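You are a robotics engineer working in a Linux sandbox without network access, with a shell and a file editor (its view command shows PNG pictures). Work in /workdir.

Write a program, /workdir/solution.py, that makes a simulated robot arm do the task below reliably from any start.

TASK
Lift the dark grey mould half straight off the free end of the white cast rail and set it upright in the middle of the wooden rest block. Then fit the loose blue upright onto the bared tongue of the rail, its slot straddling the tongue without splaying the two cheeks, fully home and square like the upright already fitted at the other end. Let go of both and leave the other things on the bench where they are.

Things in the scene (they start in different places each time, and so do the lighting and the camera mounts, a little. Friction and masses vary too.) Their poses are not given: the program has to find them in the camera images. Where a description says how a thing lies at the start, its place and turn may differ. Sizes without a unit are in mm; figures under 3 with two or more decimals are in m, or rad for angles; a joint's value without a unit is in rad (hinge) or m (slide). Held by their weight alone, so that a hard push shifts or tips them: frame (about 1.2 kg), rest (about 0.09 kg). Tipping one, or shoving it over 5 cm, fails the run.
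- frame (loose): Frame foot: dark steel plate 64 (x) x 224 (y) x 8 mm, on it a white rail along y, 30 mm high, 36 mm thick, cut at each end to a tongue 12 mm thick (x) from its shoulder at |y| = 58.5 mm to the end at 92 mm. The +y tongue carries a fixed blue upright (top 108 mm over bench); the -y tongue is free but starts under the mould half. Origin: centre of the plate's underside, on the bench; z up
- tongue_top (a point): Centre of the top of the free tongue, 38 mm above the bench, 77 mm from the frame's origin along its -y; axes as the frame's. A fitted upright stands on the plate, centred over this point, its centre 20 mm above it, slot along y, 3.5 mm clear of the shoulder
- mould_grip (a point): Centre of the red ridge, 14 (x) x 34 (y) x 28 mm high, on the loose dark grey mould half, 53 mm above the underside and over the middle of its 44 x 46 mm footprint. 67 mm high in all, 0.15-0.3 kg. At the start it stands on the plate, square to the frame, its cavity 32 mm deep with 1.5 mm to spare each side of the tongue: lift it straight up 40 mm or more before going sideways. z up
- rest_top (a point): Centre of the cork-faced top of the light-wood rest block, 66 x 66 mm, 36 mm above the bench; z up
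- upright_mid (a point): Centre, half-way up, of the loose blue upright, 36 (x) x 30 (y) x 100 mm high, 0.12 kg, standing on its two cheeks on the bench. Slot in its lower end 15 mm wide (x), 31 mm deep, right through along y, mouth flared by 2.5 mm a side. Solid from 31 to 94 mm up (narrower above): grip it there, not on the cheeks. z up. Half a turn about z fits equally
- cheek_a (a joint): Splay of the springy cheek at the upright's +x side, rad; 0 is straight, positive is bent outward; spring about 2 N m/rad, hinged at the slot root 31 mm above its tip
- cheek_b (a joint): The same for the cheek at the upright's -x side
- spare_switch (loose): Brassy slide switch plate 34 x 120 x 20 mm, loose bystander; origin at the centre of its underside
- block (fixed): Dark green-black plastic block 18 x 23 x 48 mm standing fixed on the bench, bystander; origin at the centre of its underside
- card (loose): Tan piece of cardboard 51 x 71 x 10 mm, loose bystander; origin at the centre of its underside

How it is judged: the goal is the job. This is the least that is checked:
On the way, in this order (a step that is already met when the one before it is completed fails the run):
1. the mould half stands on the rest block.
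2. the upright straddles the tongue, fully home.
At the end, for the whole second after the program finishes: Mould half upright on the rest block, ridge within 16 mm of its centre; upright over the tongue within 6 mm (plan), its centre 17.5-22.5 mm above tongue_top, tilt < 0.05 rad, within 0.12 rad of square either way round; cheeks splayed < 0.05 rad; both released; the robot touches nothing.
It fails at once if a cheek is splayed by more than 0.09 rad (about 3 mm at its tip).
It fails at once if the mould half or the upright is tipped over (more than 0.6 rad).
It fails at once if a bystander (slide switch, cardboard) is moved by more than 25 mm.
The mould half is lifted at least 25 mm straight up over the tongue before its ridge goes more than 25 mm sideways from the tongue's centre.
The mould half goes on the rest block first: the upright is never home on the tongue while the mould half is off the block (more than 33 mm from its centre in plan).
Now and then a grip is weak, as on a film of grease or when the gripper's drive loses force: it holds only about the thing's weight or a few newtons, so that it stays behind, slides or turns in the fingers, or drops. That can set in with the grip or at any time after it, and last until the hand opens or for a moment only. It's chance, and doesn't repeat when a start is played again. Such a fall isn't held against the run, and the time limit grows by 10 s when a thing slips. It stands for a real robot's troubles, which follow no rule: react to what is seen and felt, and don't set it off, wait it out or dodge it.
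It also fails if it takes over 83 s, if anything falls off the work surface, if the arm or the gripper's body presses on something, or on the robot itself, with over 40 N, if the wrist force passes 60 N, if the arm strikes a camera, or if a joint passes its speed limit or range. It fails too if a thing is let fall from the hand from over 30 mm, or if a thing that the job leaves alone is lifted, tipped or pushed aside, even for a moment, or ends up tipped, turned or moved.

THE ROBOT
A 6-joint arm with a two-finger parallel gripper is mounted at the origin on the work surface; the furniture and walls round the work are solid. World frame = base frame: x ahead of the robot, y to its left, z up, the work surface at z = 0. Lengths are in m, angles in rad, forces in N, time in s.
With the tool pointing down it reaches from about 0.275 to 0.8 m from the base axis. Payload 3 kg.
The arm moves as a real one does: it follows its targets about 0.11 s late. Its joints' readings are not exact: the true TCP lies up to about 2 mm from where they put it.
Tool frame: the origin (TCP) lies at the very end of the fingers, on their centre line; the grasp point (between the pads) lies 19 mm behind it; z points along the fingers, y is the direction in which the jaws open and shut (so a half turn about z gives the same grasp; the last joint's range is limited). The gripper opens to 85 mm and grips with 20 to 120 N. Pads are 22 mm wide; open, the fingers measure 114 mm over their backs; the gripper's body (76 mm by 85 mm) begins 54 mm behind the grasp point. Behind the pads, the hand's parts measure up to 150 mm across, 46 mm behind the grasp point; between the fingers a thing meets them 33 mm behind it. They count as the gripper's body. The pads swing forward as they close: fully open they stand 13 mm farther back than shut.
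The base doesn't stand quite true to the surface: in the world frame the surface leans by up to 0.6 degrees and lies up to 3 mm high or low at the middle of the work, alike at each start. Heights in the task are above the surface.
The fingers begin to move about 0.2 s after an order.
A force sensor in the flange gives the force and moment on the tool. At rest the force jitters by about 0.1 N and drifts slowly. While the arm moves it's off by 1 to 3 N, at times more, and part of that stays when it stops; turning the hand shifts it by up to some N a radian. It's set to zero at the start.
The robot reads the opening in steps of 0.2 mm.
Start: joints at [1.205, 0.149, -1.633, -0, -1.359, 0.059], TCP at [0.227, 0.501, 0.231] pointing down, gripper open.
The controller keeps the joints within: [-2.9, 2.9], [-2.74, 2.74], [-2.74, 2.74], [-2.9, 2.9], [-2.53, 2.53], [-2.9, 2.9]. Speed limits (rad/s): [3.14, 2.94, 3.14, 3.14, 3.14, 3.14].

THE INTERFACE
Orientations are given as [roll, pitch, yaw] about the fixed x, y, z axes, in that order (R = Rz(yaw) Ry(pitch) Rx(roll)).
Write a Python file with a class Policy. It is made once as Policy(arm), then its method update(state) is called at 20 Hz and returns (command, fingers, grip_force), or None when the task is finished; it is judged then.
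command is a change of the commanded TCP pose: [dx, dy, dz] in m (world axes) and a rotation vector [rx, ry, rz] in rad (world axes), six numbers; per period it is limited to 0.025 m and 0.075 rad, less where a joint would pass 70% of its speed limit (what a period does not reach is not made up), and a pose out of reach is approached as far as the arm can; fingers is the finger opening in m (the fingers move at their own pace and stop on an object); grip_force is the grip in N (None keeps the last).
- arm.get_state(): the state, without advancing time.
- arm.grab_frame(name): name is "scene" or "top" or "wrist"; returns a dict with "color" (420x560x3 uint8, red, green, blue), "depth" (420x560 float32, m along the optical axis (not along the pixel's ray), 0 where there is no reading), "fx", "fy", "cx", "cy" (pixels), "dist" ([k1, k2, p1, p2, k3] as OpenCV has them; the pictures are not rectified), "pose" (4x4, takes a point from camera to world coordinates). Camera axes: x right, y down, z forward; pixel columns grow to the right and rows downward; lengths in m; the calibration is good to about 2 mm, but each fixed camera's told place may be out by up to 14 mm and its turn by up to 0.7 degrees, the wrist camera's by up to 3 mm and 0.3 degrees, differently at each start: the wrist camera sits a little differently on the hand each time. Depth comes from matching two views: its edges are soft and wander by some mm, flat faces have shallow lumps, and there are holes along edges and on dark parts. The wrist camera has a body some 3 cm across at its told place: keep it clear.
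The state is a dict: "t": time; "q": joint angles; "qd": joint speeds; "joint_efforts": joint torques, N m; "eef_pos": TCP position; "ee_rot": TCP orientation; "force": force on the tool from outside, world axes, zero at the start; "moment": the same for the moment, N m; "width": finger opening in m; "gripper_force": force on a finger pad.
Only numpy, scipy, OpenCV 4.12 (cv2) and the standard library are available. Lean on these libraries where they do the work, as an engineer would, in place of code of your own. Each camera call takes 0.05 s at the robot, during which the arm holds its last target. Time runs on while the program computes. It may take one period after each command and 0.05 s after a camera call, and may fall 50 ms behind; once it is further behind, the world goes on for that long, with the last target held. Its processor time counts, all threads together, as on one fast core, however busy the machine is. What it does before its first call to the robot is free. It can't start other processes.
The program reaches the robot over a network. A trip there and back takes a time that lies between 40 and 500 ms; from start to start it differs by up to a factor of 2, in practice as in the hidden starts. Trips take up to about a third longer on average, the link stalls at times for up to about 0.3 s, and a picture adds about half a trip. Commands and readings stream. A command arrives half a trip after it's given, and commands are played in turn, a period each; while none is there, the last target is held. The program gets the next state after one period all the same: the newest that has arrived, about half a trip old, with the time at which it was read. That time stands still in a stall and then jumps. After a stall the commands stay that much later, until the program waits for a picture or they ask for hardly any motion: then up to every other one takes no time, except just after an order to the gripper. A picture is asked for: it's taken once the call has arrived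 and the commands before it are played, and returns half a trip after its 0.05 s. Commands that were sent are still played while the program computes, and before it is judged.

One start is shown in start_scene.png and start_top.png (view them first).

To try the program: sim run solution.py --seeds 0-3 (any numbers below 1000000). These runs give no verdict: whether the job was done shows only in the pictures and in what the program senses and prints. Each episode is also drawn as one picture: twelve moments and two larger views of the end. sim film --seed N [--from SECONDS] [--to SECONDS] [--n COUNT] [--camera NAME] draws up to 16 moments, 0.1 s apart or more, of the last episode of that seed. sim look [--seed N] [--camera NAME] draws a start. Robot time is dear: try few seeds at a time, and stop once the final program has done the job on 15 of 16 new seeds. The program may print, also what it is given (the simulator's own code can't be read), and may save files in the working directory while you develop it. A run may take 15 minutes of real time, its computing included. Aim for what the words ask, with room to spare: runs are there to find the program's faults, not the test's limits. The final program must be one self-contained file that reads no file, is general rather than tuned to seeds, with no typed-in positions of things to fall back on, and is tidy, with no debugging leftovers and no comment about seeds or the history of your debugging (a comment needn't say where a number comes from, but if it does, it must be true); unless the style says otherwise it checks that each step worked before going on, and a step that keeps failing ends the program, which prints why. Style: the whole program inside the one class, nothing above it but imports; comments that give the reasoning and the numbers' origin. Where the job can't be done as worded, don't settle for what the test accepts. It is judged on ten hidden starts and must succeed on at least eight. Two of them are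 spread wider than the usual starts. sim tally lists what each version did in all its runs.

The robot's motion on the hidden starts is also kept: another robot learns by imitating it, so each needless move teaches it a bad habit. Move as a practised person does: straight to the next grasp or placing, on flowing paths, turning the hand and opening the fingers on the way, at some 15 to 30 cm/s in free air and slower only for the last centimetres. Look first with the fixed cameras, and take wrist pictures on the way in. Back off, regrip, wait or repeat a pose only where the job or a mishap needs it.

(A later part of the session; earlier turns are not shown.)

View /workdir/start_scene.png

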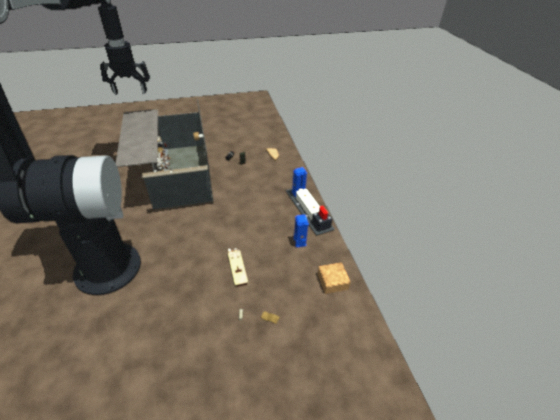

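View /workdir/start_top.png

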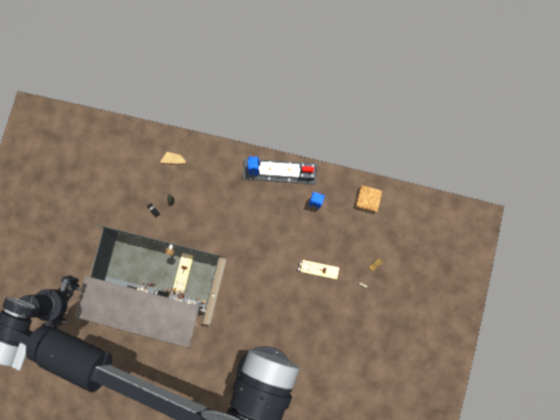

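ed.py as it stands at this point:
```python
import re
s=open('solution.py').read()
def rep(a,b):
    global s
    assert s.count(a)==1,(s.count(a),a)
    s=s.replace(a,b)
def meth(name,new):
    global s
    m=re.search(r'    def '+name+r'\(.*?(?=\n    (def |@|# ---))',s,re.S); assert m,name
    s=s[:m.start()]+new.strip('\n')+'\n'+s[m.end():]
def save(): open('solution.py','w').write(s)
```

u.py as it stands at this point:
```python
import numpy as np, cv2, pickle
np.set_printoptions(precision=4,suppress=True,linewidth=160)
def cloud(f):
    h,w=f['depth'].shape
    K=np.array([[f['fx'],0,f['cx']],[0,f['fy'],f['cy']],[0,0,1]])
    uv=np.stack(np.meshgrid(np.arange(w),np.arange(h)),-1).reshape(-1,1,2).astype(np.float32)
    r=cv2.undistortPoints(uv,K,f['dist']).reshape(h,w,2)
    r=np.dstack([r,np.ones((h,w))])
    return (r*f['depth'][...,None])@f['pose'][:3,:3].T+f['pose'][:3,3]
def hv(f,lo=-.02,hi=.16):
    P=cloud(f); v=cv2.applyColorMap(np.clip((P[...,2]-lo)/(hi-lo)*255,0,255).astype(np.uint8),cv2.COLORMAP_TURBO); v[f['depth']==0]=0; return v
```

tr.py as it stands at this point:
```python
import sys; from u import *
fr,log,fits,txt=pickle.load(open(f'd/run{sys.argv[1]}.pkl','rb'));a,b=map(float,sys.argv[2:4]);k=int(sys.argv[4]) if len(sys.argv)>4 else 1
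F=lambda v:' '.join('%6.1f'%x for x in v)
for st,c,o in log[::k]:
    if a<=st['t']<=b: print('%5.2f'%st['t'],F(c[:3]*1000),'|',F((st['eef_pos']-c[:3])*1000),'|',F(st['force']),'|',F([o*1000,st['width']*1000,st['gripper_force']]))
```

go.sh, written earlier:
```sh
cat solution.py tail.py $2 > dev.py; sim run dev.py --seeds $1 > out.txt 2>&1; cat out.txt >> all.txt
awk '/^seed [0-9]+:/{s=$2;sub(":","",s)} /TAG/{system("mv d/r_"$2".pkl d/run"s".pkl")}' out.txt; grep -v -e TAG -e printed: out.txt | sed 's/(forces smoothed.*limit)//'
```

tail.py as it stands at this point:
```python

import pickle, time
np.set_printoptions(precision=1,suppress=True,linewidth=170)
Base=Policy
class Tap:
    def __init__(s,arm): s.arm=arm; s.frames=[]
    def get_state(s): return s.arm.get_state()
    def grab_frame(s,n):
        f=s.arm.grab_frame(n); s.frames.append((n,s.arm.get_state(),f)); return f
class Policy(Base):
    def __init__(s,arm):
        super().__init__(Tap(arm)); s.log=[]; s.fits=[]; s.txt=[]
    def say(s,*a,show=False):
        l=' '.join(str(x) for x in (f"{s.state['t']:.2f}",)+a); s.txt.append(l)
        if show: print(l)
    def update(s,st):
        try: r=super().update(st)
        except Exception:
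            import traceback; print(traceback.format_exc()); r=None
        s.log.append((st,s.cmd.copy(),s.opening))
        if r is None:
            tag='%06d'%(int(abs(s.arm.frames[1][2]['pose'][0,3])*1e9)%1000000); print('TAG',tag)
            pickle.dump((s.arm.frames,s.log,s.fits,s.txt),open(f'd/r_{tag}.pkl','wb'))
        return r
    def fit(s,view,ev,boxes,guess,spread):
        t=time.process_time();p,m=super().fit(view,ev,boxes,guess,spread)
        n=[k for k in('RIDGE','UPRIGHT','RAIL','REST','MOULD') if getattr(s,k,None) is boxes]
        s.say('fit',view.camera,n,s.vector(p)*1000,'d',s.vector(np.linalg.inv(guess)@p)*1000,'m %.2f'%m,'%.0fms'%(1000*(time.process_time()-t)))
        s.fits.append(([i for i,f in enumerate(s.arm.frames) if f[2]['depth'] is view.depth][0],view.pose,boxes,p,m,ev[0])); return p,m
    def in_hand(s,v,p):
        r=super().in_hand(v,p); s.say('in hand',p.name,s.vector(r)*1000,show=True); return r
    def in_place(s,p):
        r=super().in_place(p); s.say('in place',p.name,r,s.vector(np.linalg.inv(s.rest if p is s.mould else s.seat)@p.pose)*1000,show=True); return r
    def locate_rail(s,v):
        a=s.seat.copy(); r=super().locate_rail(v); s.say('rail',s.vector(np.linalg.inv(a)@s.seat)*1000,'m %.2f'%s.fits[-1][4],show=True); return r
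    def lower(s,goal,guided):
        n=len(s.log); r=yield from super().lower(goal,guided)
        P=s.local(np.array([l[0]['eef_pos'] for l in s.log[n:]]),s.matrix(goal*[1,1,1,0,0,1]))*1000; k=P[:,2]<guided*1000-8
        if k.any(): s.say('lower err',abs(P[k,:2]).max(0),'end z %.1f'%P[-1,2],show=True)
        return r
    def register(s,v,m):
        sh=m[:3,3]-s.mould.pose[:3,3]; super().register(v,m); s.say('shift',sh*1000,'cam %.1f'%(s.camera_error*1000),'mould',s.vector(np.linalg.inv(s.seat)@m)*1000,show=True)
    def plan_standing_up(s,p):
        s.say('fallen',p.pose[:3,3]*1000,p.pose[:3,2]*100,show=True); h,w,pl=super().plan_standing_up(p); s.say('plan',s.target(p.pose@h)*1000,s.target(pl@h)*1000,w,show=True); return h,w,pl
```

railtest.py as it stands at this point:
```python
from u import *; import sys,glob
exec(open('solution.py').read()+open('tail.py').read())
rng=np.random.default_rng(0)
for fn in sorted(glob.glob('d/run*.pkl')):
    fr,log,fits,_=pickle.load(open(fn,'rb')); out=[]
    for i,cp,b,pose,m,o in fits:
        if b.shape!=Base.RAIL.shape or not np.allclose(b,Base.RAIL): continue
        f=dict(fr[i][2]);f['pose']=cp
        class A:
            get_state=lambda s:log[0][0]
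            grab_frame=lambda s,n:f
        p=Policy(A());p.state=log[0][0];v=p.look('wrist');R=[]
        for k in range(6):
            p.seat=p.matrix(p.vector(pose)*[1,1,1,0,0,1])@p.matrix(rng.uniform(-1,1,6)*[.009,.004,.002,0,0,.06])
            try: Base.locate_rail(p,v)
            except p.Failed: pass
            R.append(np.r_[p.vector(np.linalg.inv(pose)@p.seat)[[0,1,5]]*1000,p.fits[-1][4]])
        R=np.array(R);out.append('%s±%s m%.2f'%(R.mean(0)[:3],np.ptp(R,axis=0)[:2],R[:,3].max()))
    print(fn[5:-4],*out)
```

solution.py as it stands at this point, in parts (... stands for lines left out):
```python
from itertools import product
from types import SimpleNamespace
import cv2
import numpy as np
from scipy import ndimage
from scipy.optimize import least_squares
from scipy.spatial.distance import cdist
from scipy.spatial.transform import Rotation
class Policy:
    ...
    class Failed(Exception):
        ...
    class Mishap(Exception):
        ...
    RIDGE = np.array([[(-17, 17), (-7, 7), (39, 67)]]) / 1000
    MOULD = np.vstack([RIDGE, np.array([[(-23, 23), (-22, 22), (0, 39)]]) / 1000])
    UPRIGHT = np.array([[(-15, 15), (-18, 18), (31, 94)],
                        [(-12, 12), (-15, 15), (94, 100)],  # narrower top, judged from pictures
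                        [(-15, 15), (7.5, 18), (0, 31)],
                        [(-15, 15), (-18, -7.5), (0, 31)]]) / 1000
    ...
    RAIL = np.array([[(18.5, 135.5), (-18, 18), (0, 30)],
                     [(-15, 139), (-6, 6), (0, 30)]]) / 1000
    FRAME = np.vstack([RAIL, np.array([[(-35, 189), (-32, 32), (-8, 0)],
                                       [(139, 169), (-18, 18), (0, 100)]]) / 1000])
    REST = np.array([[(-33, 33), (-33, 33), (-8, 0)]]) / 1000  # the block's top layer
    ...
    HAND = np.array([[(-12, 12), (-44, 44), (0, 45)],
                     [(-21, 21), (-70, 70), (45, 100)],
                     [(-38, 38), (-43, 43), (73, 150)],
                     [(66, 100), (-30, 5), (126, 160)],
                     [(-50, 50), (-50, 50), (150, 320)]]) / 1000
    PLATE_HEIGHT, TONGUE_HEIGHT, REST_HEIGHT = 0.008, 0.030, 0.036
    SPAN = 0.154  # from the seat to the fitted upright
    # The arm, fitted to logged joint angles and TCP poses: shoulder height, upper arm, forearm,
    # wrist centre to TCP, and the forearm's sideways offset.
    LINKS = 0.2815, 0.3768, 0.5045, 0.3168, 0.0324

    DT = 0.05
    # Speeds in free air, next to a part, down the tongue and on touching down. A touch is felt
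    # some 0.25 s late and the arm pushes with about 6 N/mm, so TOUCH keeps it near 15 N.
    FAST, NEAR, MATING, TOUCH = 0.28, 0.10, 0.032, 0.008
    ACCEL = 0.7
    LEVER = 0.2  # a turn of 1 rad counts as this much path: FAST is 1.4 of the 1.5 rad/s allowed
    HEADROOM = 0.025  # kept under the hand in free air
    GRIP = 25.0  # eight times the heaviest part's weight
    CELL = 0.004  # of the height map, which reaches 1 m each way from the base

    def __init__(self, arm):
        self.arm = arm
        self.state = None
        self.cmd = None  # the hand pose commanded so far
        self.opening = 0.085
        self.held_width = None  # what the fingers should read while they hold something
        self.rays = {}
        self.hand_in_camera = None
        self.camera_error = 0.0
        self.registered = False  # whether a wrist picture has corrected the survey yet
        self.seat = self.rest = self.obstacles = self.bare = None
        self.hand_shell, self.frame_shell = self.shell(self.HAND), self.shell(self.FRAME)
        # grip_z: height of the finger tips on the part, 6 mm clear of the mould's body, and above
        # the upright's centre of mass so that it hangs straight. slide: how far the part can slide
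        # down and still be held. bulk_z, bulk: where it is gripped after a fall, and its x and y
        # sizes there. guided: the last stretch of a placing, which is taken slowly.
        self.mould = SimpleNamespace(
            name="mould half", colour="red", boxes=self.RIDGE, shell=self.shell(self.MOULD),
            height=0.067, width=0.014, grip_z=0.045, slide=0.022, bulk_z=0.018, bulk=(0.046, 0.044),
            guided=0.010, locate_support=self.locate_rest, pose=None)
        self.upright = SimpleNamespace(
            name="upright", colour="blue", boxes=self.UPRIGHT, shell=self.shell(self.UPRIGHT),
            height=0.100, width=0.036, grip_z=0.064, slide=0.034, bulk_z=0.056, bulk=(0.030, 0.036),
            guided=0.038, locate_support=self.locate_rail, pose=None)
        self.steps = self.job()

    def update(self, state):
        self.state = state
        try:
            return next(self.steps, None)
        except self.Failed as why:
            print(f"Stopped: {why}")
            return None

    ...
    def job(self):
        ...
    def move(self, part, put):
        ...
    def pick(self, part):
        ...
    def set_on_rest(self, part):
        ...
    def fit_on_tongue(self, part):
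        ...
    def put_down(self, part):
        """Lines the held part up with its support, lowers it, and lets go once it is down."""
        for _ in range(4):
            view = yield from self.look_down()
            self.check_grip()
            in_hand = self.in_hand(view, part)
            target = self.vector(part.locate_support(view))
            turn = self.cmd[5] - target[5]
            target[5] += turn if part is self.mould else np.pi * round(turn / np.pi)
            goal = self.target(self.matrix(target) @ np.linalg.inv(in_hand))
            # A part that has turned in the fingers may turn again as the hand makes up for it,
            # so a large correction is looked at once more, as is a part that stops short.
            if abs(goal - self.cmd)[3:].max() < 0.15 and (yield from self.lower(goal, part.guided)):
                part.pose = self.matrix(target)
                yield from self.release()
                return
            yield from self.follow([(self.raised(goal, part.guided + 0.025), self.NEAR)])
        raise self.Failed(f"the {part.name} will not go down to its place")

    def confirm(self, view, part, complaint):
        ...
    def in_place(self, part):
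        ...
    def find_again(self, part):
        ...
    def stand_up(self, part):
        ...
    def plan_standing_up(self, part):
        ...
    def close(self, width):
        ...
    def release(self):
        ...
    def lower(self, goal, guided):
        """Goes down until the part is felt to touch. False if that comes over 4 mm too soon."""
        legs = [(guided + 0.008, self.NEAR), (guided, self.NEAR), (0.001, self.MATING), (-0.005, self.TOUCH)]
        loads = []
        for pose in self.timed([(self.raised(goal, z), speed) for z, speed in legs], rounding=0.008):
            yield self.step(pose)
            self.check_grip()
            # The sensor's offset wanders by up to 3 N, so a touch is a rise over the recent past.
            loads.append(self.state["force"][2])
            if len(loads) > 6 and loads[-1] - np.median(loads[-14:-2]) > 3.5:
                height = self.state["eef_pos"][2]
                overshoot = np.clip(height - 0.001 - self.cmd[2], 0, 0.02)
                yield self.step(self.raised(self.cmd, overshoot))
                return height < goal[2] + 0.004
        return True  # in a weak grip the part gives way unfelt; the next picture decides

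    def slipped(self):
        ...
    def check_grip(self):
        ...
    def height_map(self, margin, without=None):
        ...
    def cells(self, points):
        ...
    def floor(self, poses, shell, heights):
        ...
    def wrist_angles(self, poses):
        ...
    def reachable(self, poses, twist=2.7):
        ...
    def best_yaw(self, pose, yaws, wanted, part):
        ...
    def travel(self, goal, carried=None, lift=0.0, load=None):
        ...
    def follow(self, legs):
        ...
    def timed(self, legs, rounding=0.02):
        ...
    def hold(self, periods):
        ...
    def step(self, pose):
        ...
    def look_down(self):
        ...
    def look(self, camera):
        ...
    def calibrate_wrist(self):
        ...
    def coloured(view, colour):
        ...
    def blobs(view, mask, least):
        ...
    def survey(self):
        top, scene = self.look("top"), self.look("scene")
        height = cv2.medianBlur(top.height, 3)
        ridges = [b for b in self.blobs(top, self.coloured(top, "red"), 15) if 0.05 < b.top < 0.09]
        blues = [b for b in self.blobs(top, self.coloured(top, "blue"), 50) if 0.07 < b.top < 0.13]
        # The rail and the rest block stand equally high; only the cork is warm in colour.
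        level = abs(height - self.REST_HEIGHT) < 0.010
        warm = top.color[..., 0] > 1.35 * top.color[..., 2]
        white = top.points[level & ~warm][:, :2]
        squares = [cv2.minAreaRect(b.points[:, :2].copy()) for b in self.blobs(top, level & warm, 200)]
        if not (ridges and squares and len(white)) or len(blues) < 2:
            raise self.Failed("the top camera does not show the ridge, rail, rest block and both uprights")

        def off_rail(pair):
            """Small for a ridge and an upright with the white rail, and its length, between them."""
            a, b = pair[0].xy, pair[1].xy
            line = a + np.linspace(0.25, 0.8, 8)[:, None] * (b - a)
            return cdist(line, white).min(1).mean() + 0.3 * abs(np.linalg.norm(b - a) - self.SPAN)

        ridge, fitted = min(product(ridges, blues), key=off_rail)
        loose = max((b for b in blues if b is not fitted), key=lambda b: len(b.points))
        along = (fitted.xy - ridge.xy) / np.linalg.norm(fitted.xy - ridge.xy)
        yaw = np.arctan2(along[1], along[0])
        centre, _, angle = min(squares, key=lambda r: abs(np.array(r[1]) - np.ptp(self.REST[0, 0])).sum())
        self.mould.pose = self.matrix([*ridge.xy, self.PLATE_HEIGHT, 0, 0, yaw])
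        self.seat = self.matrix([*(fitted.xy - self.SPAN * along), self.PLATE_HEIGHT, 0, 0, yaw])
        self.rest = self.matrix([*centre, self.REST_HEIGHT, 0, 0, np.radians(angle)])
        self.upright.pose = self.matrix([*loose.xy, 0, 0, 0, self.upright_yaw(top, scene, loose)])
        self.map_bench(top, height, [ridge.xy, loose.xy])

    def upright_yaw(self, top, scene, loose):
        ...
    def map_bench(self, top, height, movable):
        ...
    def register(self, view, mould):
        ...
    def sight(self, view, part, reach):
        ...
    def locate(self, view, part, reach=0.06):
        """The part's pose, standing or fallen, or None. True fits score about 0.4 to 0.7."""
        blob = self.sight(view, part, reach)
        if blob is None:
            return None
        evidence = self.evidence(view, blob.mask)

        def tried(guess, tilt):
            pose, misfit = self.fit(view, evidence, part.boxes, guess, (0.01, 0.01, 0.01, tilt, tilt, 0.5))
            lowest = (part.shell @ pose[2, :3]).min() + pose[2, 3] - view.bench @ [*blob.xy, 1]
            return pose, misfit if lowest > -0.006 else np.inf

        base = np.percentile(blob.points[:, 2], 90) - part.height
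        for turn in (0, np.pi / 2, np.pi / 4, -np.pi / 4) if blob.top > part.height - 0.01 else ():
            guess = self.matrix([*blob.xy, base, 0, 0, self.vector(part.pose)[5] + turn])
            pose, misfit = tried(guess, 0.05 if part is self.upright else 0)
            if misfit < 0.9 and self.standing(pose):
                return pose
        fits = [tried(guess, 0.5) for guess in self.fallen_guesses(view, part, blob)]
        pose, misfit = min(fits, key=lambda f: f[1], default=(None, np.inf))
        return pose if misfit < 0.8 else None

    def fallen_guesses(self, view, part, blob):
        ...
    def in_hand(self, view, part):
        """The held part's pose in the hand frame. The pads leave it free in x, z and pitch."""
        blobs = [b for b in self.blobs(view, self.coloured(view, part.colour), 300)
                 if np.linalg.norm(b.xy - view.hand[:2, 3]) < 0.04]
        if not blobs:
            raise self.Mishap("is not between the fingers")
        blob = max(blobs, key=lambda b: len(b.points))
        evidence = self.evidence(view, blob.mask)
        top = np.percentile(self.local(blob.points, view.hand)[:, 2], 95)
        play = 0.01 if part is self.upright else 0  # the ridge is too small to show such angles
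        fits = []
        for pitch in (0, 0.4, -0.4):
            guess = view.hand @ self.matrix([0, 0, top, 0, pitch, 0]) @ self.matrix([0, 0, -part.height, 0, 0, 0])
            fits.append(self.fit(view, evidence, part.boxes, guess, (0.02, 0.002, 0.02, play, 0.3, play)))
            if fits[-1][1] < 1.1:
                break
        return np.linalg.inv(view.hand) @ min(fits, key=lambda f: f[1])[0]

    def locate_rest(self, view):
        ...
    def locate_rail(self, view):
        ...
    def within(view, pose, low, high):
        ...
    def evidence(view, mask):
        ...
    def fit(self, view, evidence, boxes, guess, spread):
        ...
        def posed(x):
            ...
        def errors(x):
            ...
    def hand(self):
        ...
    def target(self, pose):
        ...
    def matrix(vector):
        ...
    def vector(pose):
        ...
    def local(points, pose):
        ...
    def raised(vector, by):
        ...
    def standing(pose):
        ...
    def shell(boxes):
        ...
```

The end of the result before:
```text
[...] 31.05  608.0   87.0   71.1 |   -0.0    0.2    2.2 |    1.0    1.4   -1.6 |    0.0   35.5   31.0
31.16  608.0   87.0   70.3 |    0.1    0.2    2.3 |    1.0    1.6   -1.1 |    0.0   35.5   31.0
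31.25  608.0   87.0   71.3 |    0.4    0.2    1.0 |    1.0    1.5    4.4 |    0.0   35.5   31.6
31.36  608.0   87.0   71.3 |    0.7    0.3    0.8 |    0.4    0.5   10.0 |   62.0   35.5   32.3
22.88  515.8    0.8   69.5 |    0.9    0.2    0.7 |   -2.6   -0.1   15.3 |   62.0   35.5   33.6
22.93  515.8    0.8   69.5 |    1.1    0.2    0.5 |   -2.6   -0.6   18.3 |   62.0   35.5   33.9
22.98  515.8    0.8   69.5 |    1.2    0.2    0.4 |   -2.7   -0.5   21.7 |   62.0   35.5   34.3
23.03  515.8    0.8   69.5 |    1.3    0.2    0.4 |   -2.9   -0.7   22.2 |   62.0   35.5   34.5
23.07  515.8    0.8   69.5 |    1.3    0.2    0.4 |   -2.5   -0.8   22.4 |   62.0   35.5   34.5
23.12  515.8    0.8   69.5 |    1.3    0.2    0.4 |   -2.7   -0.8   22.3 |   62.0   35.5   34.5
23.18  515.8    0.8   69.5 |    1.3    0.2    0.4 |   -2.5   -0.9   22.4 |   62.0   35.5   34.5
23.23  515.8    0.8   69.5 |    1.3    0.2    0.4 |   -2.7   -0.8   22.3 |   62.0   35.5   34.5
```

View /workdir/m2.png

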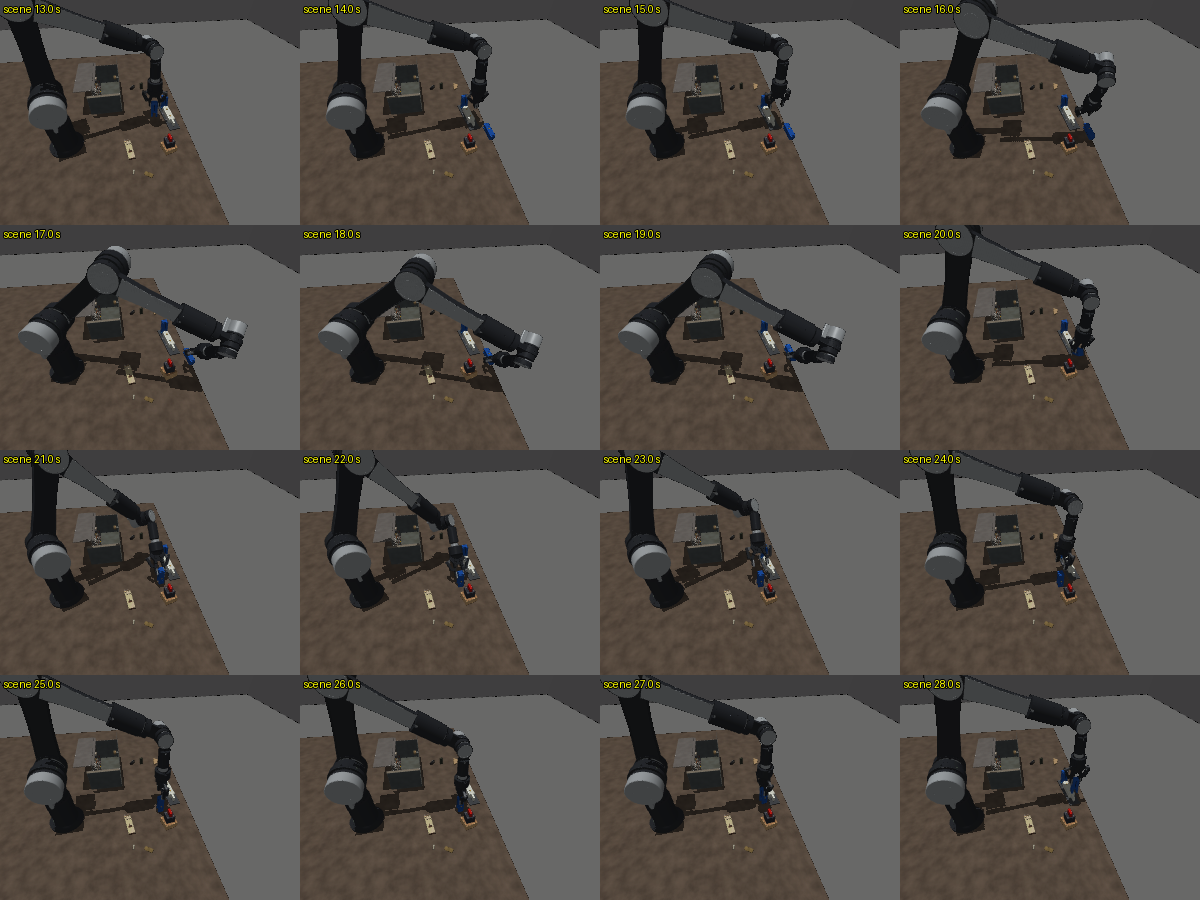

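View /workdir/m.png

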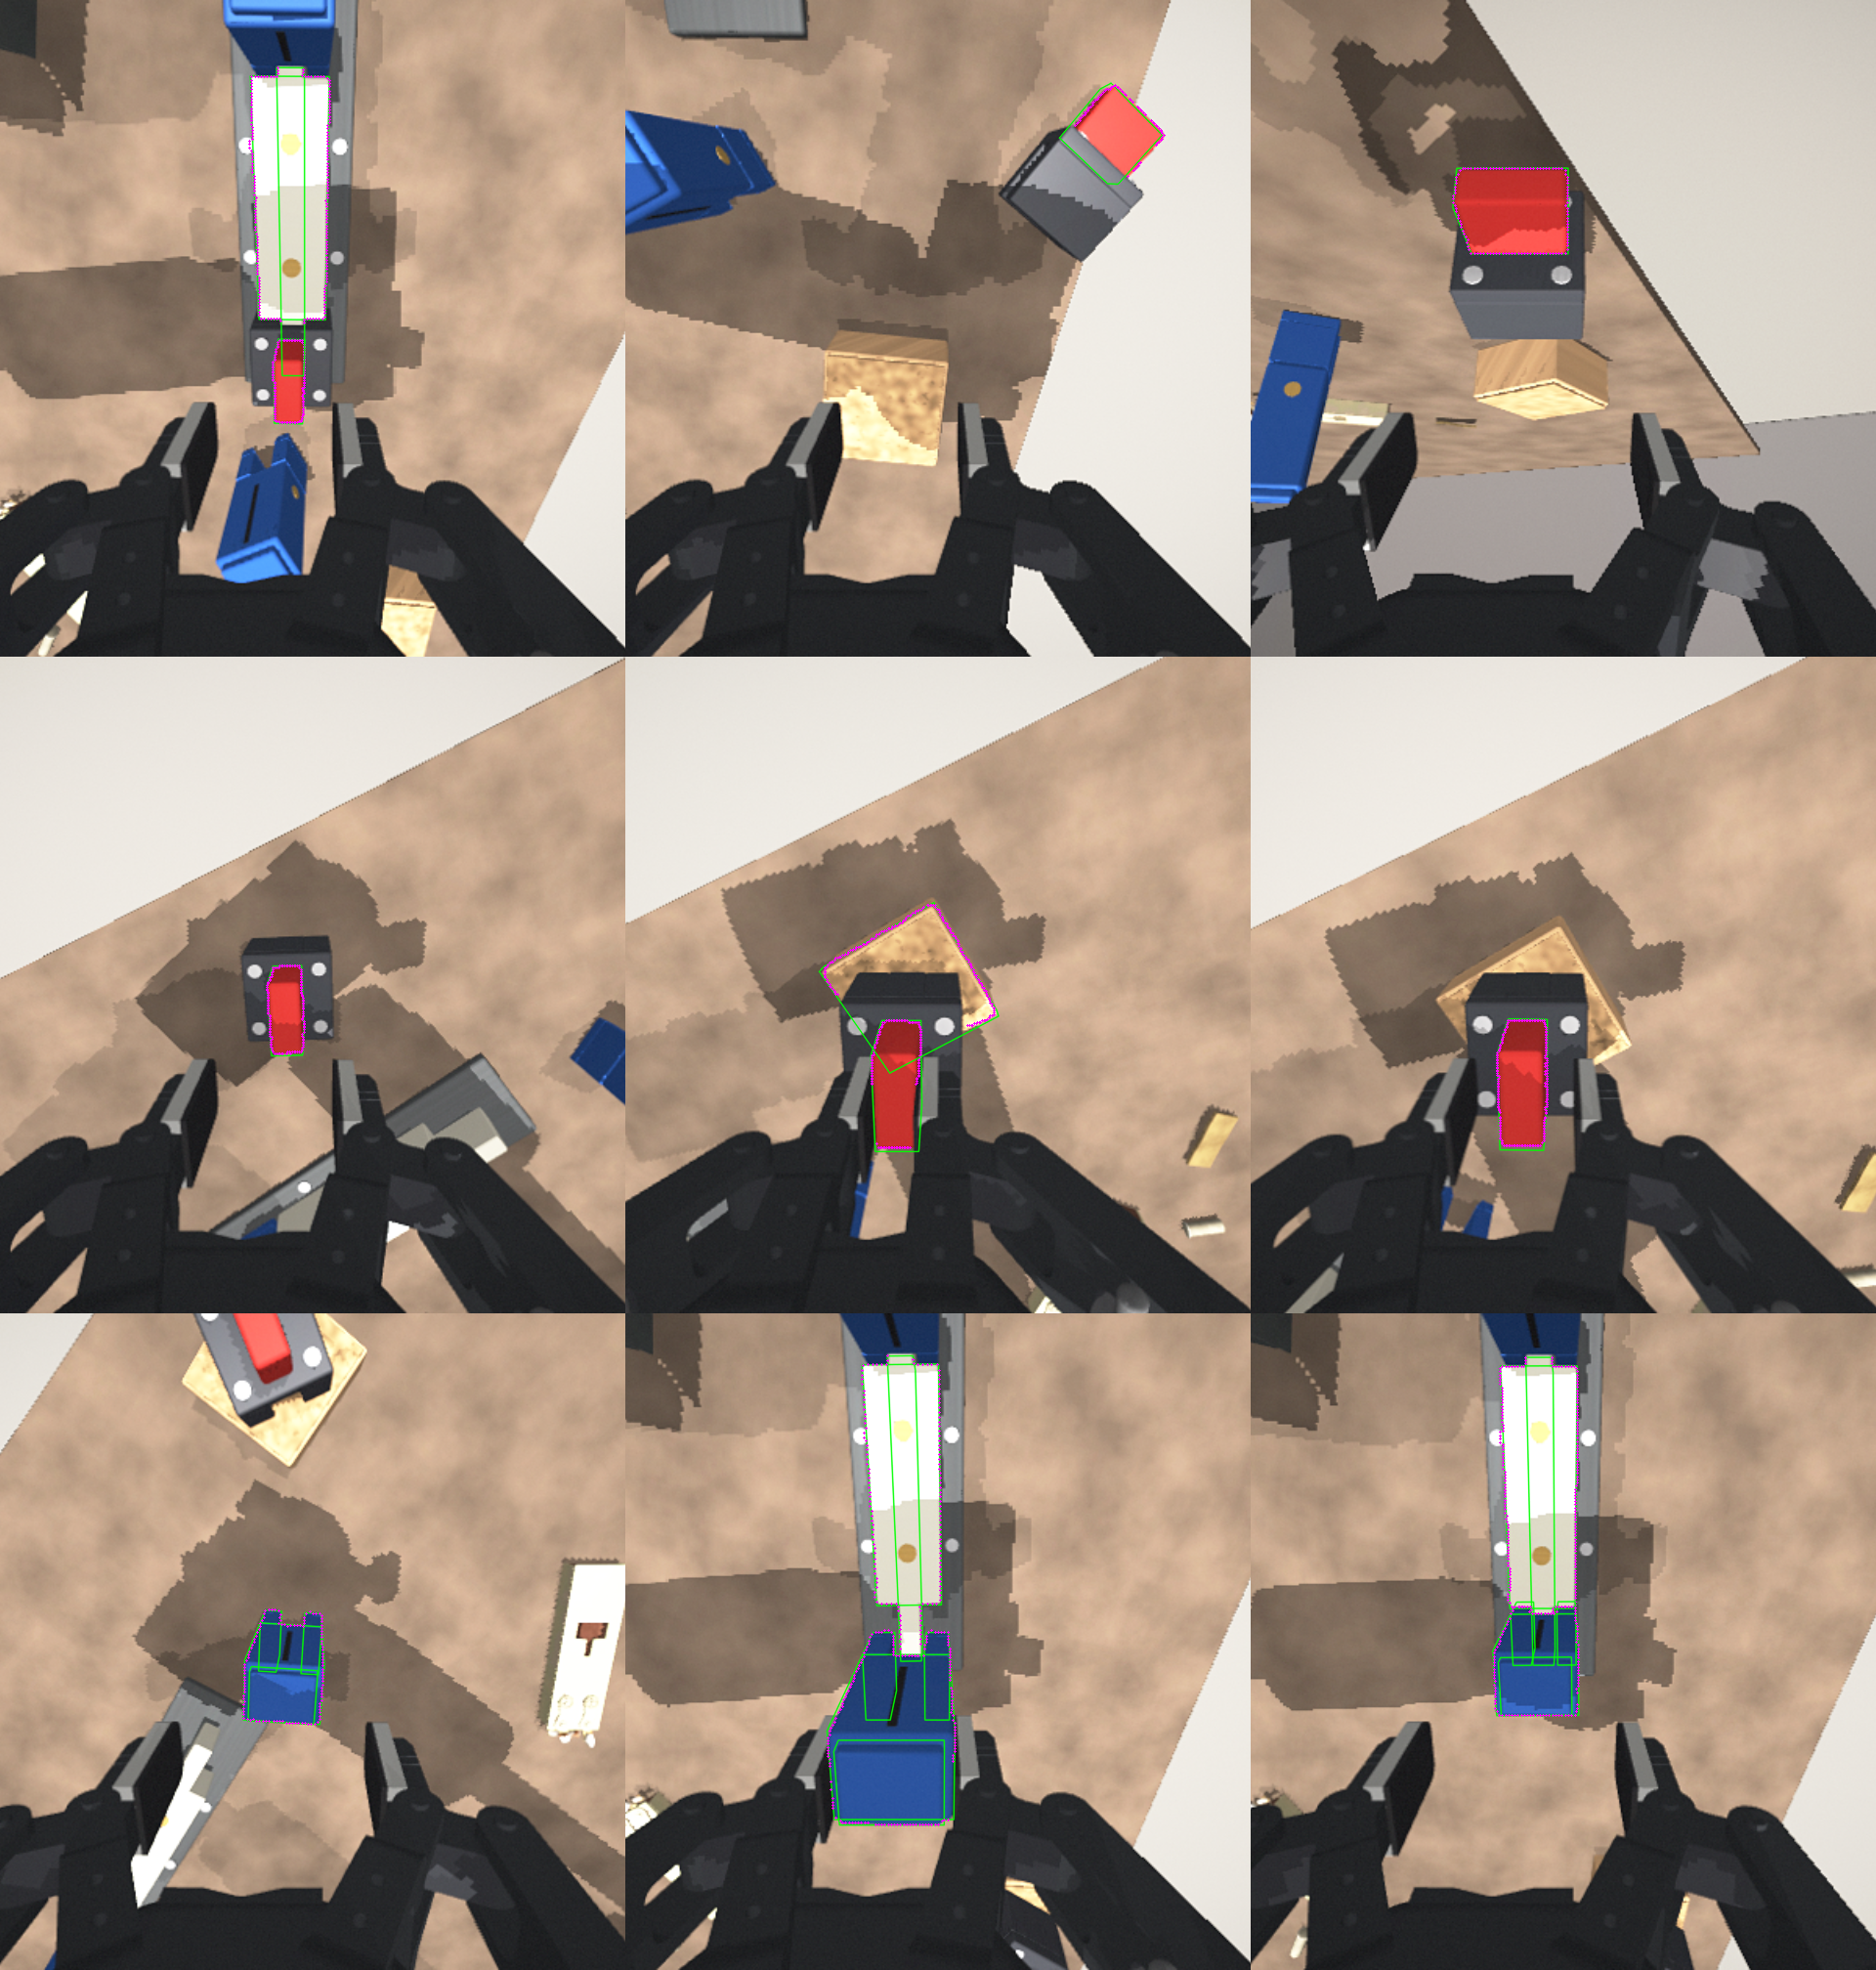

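```bash
cd /workdir; python3 - <<'E'
from ed import *
rep("""            in_hand = self.in_hand(view, part)
""","""            in_hand = self.in_hand(view, part)
            if in_hand is None:  # most likely it is falling, and the fingers are about to say so
                continue
""")
rep('''in the hand frame. The pads leave''','''in the hand frame, or None. The pads leave''')
rep("""            raise self.Mishap("is not between the fingers")
""","""            return None
""")
rep("""        return np.linalg.inv(view.hand) @ min(fits, key=lambda f: f[1])[0]
""","""        pose = np.linalg.inv(view.hand) @ min(fits, key=lambda f: f[1])[0]
        _, y, z, roll, pitch, yaw = self.vector(pose)
        if abs(y) > 0.008 or z < -part.height - 0.003 or max(abs(roll), abs(yaw)) > 0.12 or abs(pitch) > 0.8:
            return None
        if np.hypot(roll, pitch) < 0.035:
            # The fit is no better than this, and tilting the hand by so little costs up to 2 mm
            # in joint friction. Go by the middle of the slot or cavity, and leave the hand level.
            return self.matrix([*(pose @ [0, 0, 0.015, 1])[:2], z, 0, 0, yaw])
        return pose
""")
rep("""        # The rail and the rest block stand equally high; only the cork is warm in colour.
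        level = abs(height - self.REST_HEIGHT) < 0.010
        warm = top.color[..., 0] > 1.35 * top.color[..., 2]
        white = top.points[level & ~warm][:, :2]
        squares = [cv2.minAreaRect(b.points[:, :2].copy()) for b in self.blobs(top, level & warm, 200)]
        if not (ridges and squares and len(white)) or len(blues) < 2:
            raise self.Failed("the top camera does not show the ridge, rail, rest block and both uprights")
""","""        # The rail and the rest block stand about equally high; the block is the square one.
        level = cv2.morphologyEx(np.uint8(abs(height - self.REST_HEIGHT) < 0.011), cv2.MORPH_OPEN, np.ones((5, 5)))
        flats = [cv2.minAreaRect(b.points[:, :2].copy()) for b in self.blobs(top, level, 150)]
        if not ridges or min(len(flats), len(blues)) < 2:
            raise self.Failed("the top camera does not show the ridge, rail, rest block and both uprights")
        centre, _, angle = min(flats, key=lambda r: abs(np.array(r[1]) - np.ptp(self.REST[0, 0])).sum())
        rail = top.points[level > 0][:, :2]
        rail = rail[np.linalg.norm(rail - centre, axis=1) > 0.05]
""")
rep("""        centre, _, angle = min(squares, key=lambda r: abs(np.array(r[1]) - np.ptp(self.REST[0, 0])).sum())
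""","")
rep("cdist(line, white).min(1).mean() + 0.3","cdist(line, rail).min(1).mean() + 0.2");rep("with the white rail, and","with the rail, and")
save()
t=open('tail.py').read().replace("s.vector(r)*1000,show","None if r is None else s.vector(r)*1000,show");open('tail.py','w').write(t)
E
cat > sv.py <<'E'
from u import *; import glob
exec(open('solution.py').read()+open('tail.py').read())
for fn in sorted(glob.glob('d/run*.pkl')):
    if '900' in fn: continue
    fr,log,fits,_=pickle.load(open(fn,'rb')); d={n:f for n,s,f in fr[:3]}; st=log[0][0]
    class A:
        get_state=lambda s:st
        grab_frame=lambda s,n:d[n]
    p=Policy(A());p.update(st)
    first=lambda B:[q[3] for q in fits if q[0]>2 and q[2].shape==B.shape and np.allclose(q[2],B)][0]
    sh=first(p.RIDGE)[:3,3]-p.mould.pose[:3,3]
    print(fn,(first(p.REST)[:3,3]-p.rest[:3,3]-sh)*1000,(first(p.UPRIGHT)[:3,3]-p.upright.pose[:3,3]-sh)*1000,'%.2f'%np.sin(p.vector(first(p.UPRIGHT))[5]-p.vector(p.upright.pose)[5]),[round(float(q[4]),2) for q in p.fits])
R=[];B=[]
for l in glob.glob('pics/look_*.png'):
    v=SimpleNamespace(color=cv2.imread(l)[...,::-1].astype(np.float32))
    for c,L in(('red',R),('blue',B)): L.append((sorted(cv2.connectedComponentsWithStats(np.uint8(Base.coloured(v,c)))[2][1:,4])[::-1]+[0]*3)[:3])
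print(np.min(R,0),np.max(R,0),np.min(B,0),np.max(B,0))
E
python3 sv.py
cat > t4.py <<'E'

_c=Policy.close
def close(s,w):
    yield from s.follow([(s.cmd+[0,0,.012 if w<.02 else .02,0,PITCH,0],.1)]); yield from _c(s,w)
Policy.close=close
PITCH=0.25
E
cat > t5.py <<'E'

_l=Policy.lower
def lower(s,g,gd):
    s.nl=getattr(s,'nl',0)+1
    return (yield from _l(s,s.raised(g,-.010 if s.nl in(1,3) else 0),gd))
Policy.lower=lower
E
bash go.sh 42 t4.py; bash go.sh 35 t5.py
```

```text
d/run0.pkl [-2.5 -4.3 -0.7] [-3.9  6.9  0.7] 0.05 [0.79, 0.57, 0.41, 0.38]
d/run1.pkl [-3.4  2.8 -0.3] [ 2.3  0.3 -0.8] -0.03 [0.73, 0.6, 0.43, 0.27]
d/run2.pkl [-1.5  1.2 -0.3] [ 1.3 -0.2  0.3] -0.04 [0.4, 0.41, 0.72, 0.58]
d/run24.pkl [-6.5  3.4 -1.1] [3.8 4.  0.1] 0.03 [0.86, 0.72, 0.6, 0.34]
d/run28.pkl [-2.3 -1.6 -0.3] [-7.  -3.8 -1.1] -0.03 [0.41, 0.31, 0.6, 0.69]
d/run3.pkl [-3.3  5.6 -0.6] [3.  0.4 0.2] -0.01 [0.41, 0.38, 0.63, 0.59]
d/run34.pkl [-3.   3.3 -0.8] [-2.8  7.7  0.4] -0.04 [0.66, 0.63, 0.42, 0.37]
d/run4.pkl [ 0.1 -0.8 -0.3] [ 2.7 -3.1 -0.5] 0.10 [0.43, 0.38, 0.78, 0.7]
d/run40.pkl [ 3.3 -1.  -0.8] [0.4 2.8 0.4] -0.10 [0.65, 0.51, 0.54, 0.37]
d/run46.pkl [ 0.1  0.6 -0.6] [ 3.9 -0.9  0.6] -0.06 [0.66, 0.58, 0.43, 0.39]
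d/run5.pkl [ 0.7 -3.5 -0.5] [-1.4 -6.4  0.7] 0.04 [0.51, 0.43, 0.73, 0.53]
d/run50.pkl [0.2 0.9 0.1] [ 0.5 -3.5 -0.5] -0.00 [0.34, 0.33, 0.61, 0.66]
d/run58.pkl [-8.   0.4 -1. ] [-2.7  2.1 -0.2] -0.03 [0.51, 0.32, 0.72, 0.61]
d/run6.pkl [ 0.8  0.9 -0.4] [-3.9 -0.3 -0.5] 0.08 [0.74, 0.6, 0.5, 0.3]
d/run8.pkl [ 2.4 -2.3 -0.6] [-0.6  7.1  0. ] -0.06 [0.72, 0.66, 0.61, 0.44]
[57  0  0] [79  0  0] [171 145   0] [231 216   0]
seed 42: ran (23.6 s, 0.19 s of it while the program computed)
  peaks : {'wrist_N': 9.28, 'joint_speed': 0.24}
    3.71 rail [ -1.    0.4  -0.2   0.    0.  -23.5] m 0.43
    3.71 shift [-4.1  9.4 -1.3] cam 1.2 mould [ -6.2  -0.5   0.2   0.    0.  -39.3]
    8.07 in hand mould half [  13.7   -0.4  -58.4    0.  -249.2   -0. ]
    9.05 in hand mould half [  14.8   -0.3  -58.3   -0.  -268.7    0. ]
    10.27 lower err [0.4 0.4] end z 0.4
    10.66 in place mould half True [   0.4   -0.7    0.1    0.     0.  1214. ]
    17.49 in hand upright [  20.2    0.2  -84.8    5.9 -240.9    3.8]
    17.49 rail [-0.  -0.1  0.2  0.   0.   1.6] m 0.43
    18.48 in hand upright [  20.3    0.2  -84.6    4.3 -244.6    9.5]
    18.48 rail [ 1.   0.3  0.4  0.   0.  -0.3] m 0.50
    20.81 lower err [0.4 0.4] end z -0.3
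    21.95 rail [-0.4  0.  -0.4  0.   0.   0.9] m 0.44
    21.95 in place upright True [ 1.3 -0.6  0.4 -1.3  4.1 -7. ]
    Done: the mould half is on the rest block and the upright is home.
seed 42 drawn, picture: /workdir/pics/film_28_42.png
1 run
seed 35: ran (24.14 s, 0.23 s of it while the program computed)
  peaks : {'wrist_N': 56.78, 'joint_speed': 0.39}
    3.12 rail [  4.2  -0.   -0.2   0.    0.  -10.7] m 0.46
    3.12 shift [ 2.2 -3.9 -3.8] cam -0.7 mould [-7.6 -0.   0.2  0.   0.   1.3]
    7.79 in hand mould half [ -0.6   0.  -44.9   0.    0.    0. ]
    9.28 in hand mould half [ -0.8   0.  -44.8   0.    0.   -0. ]
    10.46 lower err [0.3 0.1] end z 0.5
    10.81 in place mould half True [  0.3   0.1   0.5   0.    0.  222.3]
    16.61 in hand upright [ -1.    0.3 -64.1   0.    0.    4.6]
    16.61 rail [-0.1  1.3  0.4  0.   0.  -7.3] m 0.41
    18.47 lower err [0.4 0.6] end z 9.8
    19.35 in hand upright [ -1.1   0.3 -64.2   0.    0.    2.3]
    19.35 rail [  0.1   5.    0.    0.    0.  -36.5] m 0.46
    21.48 lower err [0.8 0.4] end z 0.2
    22.59 rail [ 0.1  0.  -0.1  0.   0.   0.2] m 0.44
    22.59 in place upright True [ 0.2 -0.9  0.4 -6.1  4.9  4.5]
    Done: the mould half is on the rest block and the upright is home.
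seed 35 drawn, picture: /workdir/pics/film_29_35.png
1 run
```

```bash
cd /workdir; python3 tr.py 35 8.1 9.0;echo; python3 tr.py 35 18.3 19.3
```

```text
 8.13  454.1 -431.5   91.9 |    1.8    0.3   13.4 |   -0.8    1.0   -2.5 |    0.0   13.4   27.2
 8.18  453.6 -431.5   87.0 |    2.7   -0.1   17.7 |   -0.3    0.5   -1.6 |    0.0   13.4   27.2
 8.23  453.3 -431.5   82.1 |    4.2   -1.0   21.1 |    0.1    1.2   -1.7 |    0.0   13.4   27.2
 8.28  453.2 -431.5   78.0 |    5.0   -1.7   23.2 |    0.1    0.3   -0.9 |    0.0   13.4   27.2
 8.32  453.2 -431.5   75.6 |    5.0   -1.6   21.4 |   -0.3    1.0   -1.8 |    0.0   13.4   27.2
 8.38  453.2 -431.5   74.0 |    4.0   -1.1   17.5 |    0.3   -0.1   -1.0 |    0.0   13.4   27.2
 8.42  453.2 -431.5   72.5 |    2.9   -0.6   14.2 |    0.1    0.2   -1.8 |    0.0   13.4   27.2
 8.47  453.2 -431.5   70.9 |    1.5   -0.0    9.8 |    0.1   -0.6   -2.4 |    0.0   13.4   27.2
 8.53  453.2 -431.5   69.3 |    0.7    0.3    7.8 |    0.6    0.9   -2.0 |    0.0   13.4   27.2
 8.57  453.2 -431.5   75.0 |    0.8    0.1    1.0 |   -3.7    5.8   48.8 |    0.0   13.6   34.4
 8.62  453.2 -431.5   75.7 |    0.7    0.1    0.2 |   -3.7    6.1   47.1 |    0.0   13.6   34.0
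 8.68  453.2 -431.5   77.9 |    0.8    0.0   -1.9 |   -7.6    9.6   49.5 |    0.0   13.6   34.5
 8.72  453.2 -431.5   81.5 |    0.8    0.0   -5.5 |   -7.3    9.4   49.4 |    0.0   13.6   34.5
 8.78  453.2 -431.5   86.0 |    0.8    0.0  -10.1 |   -7.4    9.7   49.7 |    0.0   13.6   34.5
 8.82  453.2 -431.5   90.6 |    0.8    0.0  -14.6 |   -7.1    9.2   49.0 |    0.0   13.6   34.5
 8.88  453.2 -431.5   95.1 |    0.7    0.2  -19.0 |    0.2    2.2   20.6 |    0.0   13.6   30.4
 8.93  453.2 -431.5   99.7 |    0.2    0.6  -23.2 |    0.7   -0.5   -2.5 |    0.0   13.4   27.2
 8.97  453.2 -431.5  104.2 |   -0.7    1.4  -27.1 |    0.5   -0.2   -2.4 |    0.0   13.4   27.2

18.31  598.3   31.6   62.3 |    0.1    0.4    8.6 |    0.8    0.3   -1.2 |    0.0   35.5   31.5
18.36  598.3   31.6   60.7 |    0.1    0.4    8.5 |    0.5    0.5   -0.8 |    0.0   35.5   31.5
18.41  598.3   31.6   67.3 |    0.6    0.4    1.0 |    0.6   -0.6   23.1 |    0.0   35.5   34.3
18.47  598.3   31.6   68.2 |    1.4    0.5   -0.3 |   -0.5   -1.3   31.4 |    0.0   35.7   35.4
18.51  598.3   31.6   70.7 |    1.8    0.5   -3.0 |   -4.5   -2.4   45.6 |    0.0   35.7   37.3
18.56  598.3   31.6   74.9 |    1.8    0.5   -7.3 |   -6.8   -2.2   57.5 |    0.0   35.7   38.7
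18.61  598.3   31.6   79.8 |    1.8    0.5  -12.2 |   -6.8   -2.6   57.5 |    0.0   35.7   38.7
18.65  598.3   31.6   84.7 |    1.8    0.5  -17.1 |   -6.9   -2.5   57.7 |    0.0   35.7   38.7
18.71  598.3   31.6   89.6 |    1.7    0.5  -21.9 |    2.0   -1.8   32.7 |    0.0   35.7   35.7
18.77  598.3   31.6   94.5 |    1.0    0.5  -26.3 |    3.0   -0.4   10.8 |    0.0   35.5   33.2
18.81  598.3   31.6   99.4 |   -0.7    0.3  -30.3 |    1.0   -0.3   -1.6 |    0.0   35.5   31.5
18.86  598.3   31.6  104.3 |   -3.0    0.1  -33.2 |    1.7    0.2   -2.6 |    0.0   35.5   31.5
18.91  598.3   31.6  109.2 |   -4.6   -0.1  -34.4 |    0.8    0.4   -3.0 |    0.0   35.5   31.5
18.97  598.3   31.6  114.1 |   -4.5   -0.1  -32.3 |    0.3    0.7   -1.1 |    0.0   35.5   31.5
19.01  598.3   31.6  119.0 |   -3.6    0.0  -31.4 |    0.9   -0.2   -1.6 |    0.0   35.5   31.5
19.06  598.3   31.6  123.9 |   -2.3    0.2  -29.2 |    0.3    0.7   -1.5 |    0.0   35.5   31.5
19.11  598.3   31.6  128.1 |   -1.2    0.3  -26.7 |   -0.4    0.6   -0.5 |    0.0   35.5   31.5
19.17  598.3   31.6  130.6 |   -0.5    0.3  -22.1 |    1.1    0.1   -1.0 |    0.0   35.5   31.5
19.21  598.3   31.6  131.5 |   -0.3    0.4  -18.3 |    0.8    0.2   -1.3 |    0.0   35.5   31.5
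19.27  598.3   31.6  131.5 |   -0.2    0.4  -12.2 |    0.3    1.0   -1.1 |    0.0   35.5   31.5
```

```bash
cd /workdir; python3 - <<'E'
from ed import *
rep("0.28, 0.10, 0.032, 0.008","0.28, 0.10, 0.026, 0.008")
rep("guided=0.010","guided=0.016")
rep("""                return height < goal[2] + 0.004
""","""                if height < goal[2] + 0.004:
                    return True
                # Back off gently, or the reversing arm swings and drags the support (see close).
                yield from self.follow([(self.raised(self.cmd, 0.010), 1.5 * self.TOUCH)])
                return False
""")
rep("# down and still be held. bulk_z, bulk: where it is gripped after a fall, and its x and y\n","# down and still be held. bulk_z, bulk: where it is gripped after a fall, and its x and y\n")
save()
E
bash go.sh 1000-1007 | grep -v drawn
```

```text
seed 1000: ran (20.0 s, 0.21 s of it while the program computed)
  peaks : {'wrist_N': 14.74, 'joint_speed': 0.2}
    3.41 rail [  2.7  -0.2   0.3   0.    0.  -35.8] m 0.50
    3.41 shift [-9.1 -7.8 -0.1] cam -0.3 mould [ -7.2  -0.1  -0.3   0.    0.  -24.8]
    6.70 in hand mould half [ -1.4  -0.1 -44.8   0.    0.    0. ]
    8.09 lower err [0.5 0.2] end z -0.2
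    8.44 in place mould half True [   1.3   -0.3   -0.3    0.     0.  -176.3]
    14.43 in hand upright [ -0.6  -0.6 -64.7   0.    0.    7.1]
    14.43 rail [-0.5  0.7  0.3  0.   0.  -3.9] m 0.54
    17.03 lower err [0.7 0.4] end z -0.7
    18.28 rail [ 0.3 -0.2  0.   0.   0.   2.2] m 0.48
    18.28 in place upright True [ 1.1  0.  -0.2 -1.8  1.3 -6.8]
    Done: the mould half is on the rest block and the upright is home.
seed 1001: ran (20.46 s, 0.19 s of it while the program computed)
  peaks : {'wrist_N': 21.44, 'joint_speed': 0.38}
    3.67 rail [ 3.4  0.   0.   0.   0.  21.8] m 0.43
    3.67 shift [-0.1  6.8 -1.8] cam -1.8 mould [ -6.6   0.1  -0.    0.    0.  -10.6]
    7.48 in hand mould half [ -2.1  -0.1 -48.3   0.    0.    0. ]
    8.95 lower err [0.5 0.4] end z 0.1
    9.35 in place mould half True [   0.9    0.9    0.     0.     0.  1253.5]
    14.82 in hand upright [  0.3  -0.7 -65.2   0.    0.    1.4]
    14.82 rail [ 0.2  0.6  0.1  0.   0.  -4. ] m 0.47
    17.47 lower err [0.4 0.6] end z -0.3
    18.77 rail [-0.  -0.2 -0.4  0.   0.   0.9] m 0.44
    18.77 in place upright True [ 0.3 -0.3  0.5 -3.6  6.8 -3.8]
    Done: the mould half is on the rest block and the upright is home.
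seed 1002: ran (19.65 s, 0.21 s of it while the program computed)
  peaks : {'wrist_N': 10.63, 'joint_speed': 0.44}
    3.79 rail [  1.7  -0.3   0.5   0.    0.  -22. ] m 0.43
    3.79 shift [-8.  10.7  1.2] cam -0.1 mould [-6.9  0.2 -0.5  0.   0.  -7.6]
    7.10 in hand mould half [ -0.8  -0.1 -51.2   0.    0.    0. ]
    8.43 lower err [0.2 0.2] end z 0.1
    8.78 in place mould half True [   1.    -0.2    0.     0.     0.  -135.4]
    14.47 in hand upright [  1.2  -0.5 -64.5   0.    0.    3. ]
    14.47 rail [ 0.   0.5 -0.3  0.   0.  -1.5] m 0.40
    16.93 lower err [0.3 0.3] end z -0.2
    18.08 rail [ 0.1 -0.1 -0.2  0.   0.  -0.8] m 0.44
    18.08 in place upright True [-0.3  0.4  0.2  5.6 13.1 -7. ]
    Done: the mould half is on the rest block and the upright is home.
seed 1003: ran (21.39 s, 0.28 s of it while the program computed)
  peaks : {'wrist_N': 20.21, 'joint_speed': 0.44}
    3.17 rail [  3.   -0.2   0.1   0.    0.  -22.2] m 0.46
    3.17 shift [ -6.7 -13.6  -1.6] cam -0.5 mould [ -6.8   0.1  -0.1   0.    0.  -20.3]
    7.22 in hand mould half [ -2.   -0.  -45.3   0.    0.    0. ]
    8.62 lower err [0.1 0.2] end z 0.0
    9.02 in place mould half True [ 1.4 -0.3 -0.1  0.   0.  91.6]
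    15.84 in hand upright [  0.7   0.6 -65.    0.    0.    4.1]
    15.84 rail [-0.3  1.3 -0.1  0.   0.  -5.7] m 0.51
    18.43 lower err [1.3 0.5] end z 0.1
    19.73 rail [ 0.2  0.1  0.1  0.   0.  -3. ] m 0.50
    19.73 in place upright True [ 0.6 -0.8  0.3  3.   8.3  6.2]
    Done: the mould half is on the rest block and the upright is home.
seed 1004: ran (20.92 s, 0.28 s of it while the program computed)
  peaks : {'wrist_N': 19.96, 'joint_speed': 0.33}
    3.52 rail [-3.7 -0.1  0.2  0.   0.  -3.7] m 0.45
    3.52 shift [ 4.3 16.8  1.3] cam -0.1 mould [ -6.4   0.   -0.2   0.    0.  -15.2]
    6.71 in hand mould half [ -1.7  -0.2 -45.3   0.    0.    0. ]
    8.12 lower err [0.4 0.2] end z -0.1
    8.57 in place mould half True [   0.3    1.3   -0.2    0.     0.  1507. ]
    15.59 in hand upright [  0.2  -0.5 -64.4   0.    0.    5.4]
    15.59 rail [-0.1  0.2 -0.   0.   0.  -0.9] m 0.50
    18.15 lower err [0.4 0.3] end z -0.2
    19.29 rail [-0.1 -0.   0.   0.   0.  -1.4] m 0.45
    19.29 in place upright True [ 0.3 -0.5  0.1 -4.9  8.4 -0.8]
    Done: the mould half is on the rest block and the upright is home.
seed 1005: ran (24.32 s, 0.17 s of it while the program computed)
  peaks : {'wrist_N': 11.75, 'joint_speed': 0.33}
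    3.20 rail [ -1.1  -0.4   0.2   0.    0.  -24.2] m 0.41
    3.20 shift [12.7 18.7  0.7] cam -0.7 mould [-6.7  0.2 -0.2  0.   0.   2.6]
    At 5.7 s the mould half slipped out of the fingers.
    6.38 in place mould half False [478.1 -60.  -27.9   0.    0.   56.2]
    6.38 in place mould half False [478.1 -60.  -27.9   0.    0.   56.2]
    11.07 in hand mould half [ -0.4  -0.2 -45.3   0.    0.    0. ]
    12.48 lower err [0.1 0.1] end z -0.0
    12.88 in place mould half True [ 1.   0.2 -0.2  0.   0.  62.8]
    18.93 in hand upright [ -0.3  -0.8 -64.7   0.    0.    3.9]
    18.93 rail [ 0.5  0.9  0.4  0.   0.  -3.3] m 0.48
    21.57 lower err [0.1 0.5] end z -0.7
    22.72 rail [-0.2  0.1 -0.3  0.   0.  -2.6] m 0.43
    22.72 in place upright True [ 0.6 -0.   0.   4.5  6.5  1.1]
    Done: the mould half is on the rest block and the upright is home.
seed 1006: ran (22.18 s, 0.33 s of it while the program computed)
  peaks : {'wrist_N': 17.69, 'joint_speed': 0.24}
    3.43 rail [  1.   -0.2   0.3   0.    0.  -39.9] m 0.44
    3.43 shift [ 0.5  0.7 -3.2] cam 1.2 mould [-7.  -0.1 -0.3  0.   0.  -5. ]
    At 5.9 s the mould half slipped out of the fingers.
    6.56 in place mould half False [ 140.1  -30.6  -27.9    0.     0.  1064.7]
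    6.56 in place mould half False [ 140.1  -30.6  -27.9    0.     0.  1064.7]
    9.84 in hand mould half [ -0.9  -0.3 -45.4   0.    0.    0. ]
    11.22 lower err [0.8 0.4] end z -0.3
    11.57 in place mould half True [   0.3    0.4   -0.2    0.     0.  1078.8]
    17.01 in hand upright [ -0.4  -0.2 -65.2   0.    0.    3.5]
    17.01 rail [-0.1  0.8 -0.1  0.   0.  -4.9] m 0.52
    19.54 lower err [0.5 0.3] end z -0.4
    20.64 rail [ 0.1  0.2 -0.   0.   0.  -2.8] m 0.47
    20.64 in place upright True [-0.2 -0.9  0.  -4.5 10.4  1. ]
    Done: the mould half is on the rest block and the upright is home.
seed 1007: ran (21.05 s, 0.21 s of it while the program computed)
  peaks : {'wrist_N': 23.1, 'joint_speed': 0.24}
    3.15 rail [  5.1  -0.1   0.1   0.    0.  -17.7] m 0.51
    3.15 shift [ 7.9  8.5 -0.8] cam 1.0 mould [-7.  -0.1 -0.1  0.   0.   1.4]
    7.22 in hand mould half [ -0.3  -0.3 -45.3   0.    0.   -0. ]
    8.81 lower err [0.4 0.3] end z -0.3
    9.22 in place mould half True [   0.2    0.7   -0.4    0.     0.  1247.9]
    15.53 in hand upright [ -0.8  -0.7 -64.6   0.    0.   12.9]
    15.53 rail [ 0.2  0.8  0.1  0.   0.  -6.1] m 0.57
    18.16 lower err [0.6 0.3] end z -0.3
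    19.42 rail [-0.1 -0.3 -0.   0.   0.   2.8] m 0.52
    19.42 in place upright True [ 0.8  0.6  0.2 -0.4  9.9 -8.1]
    Done: the mould half is on the rest block and the upright is home.
8 run
```

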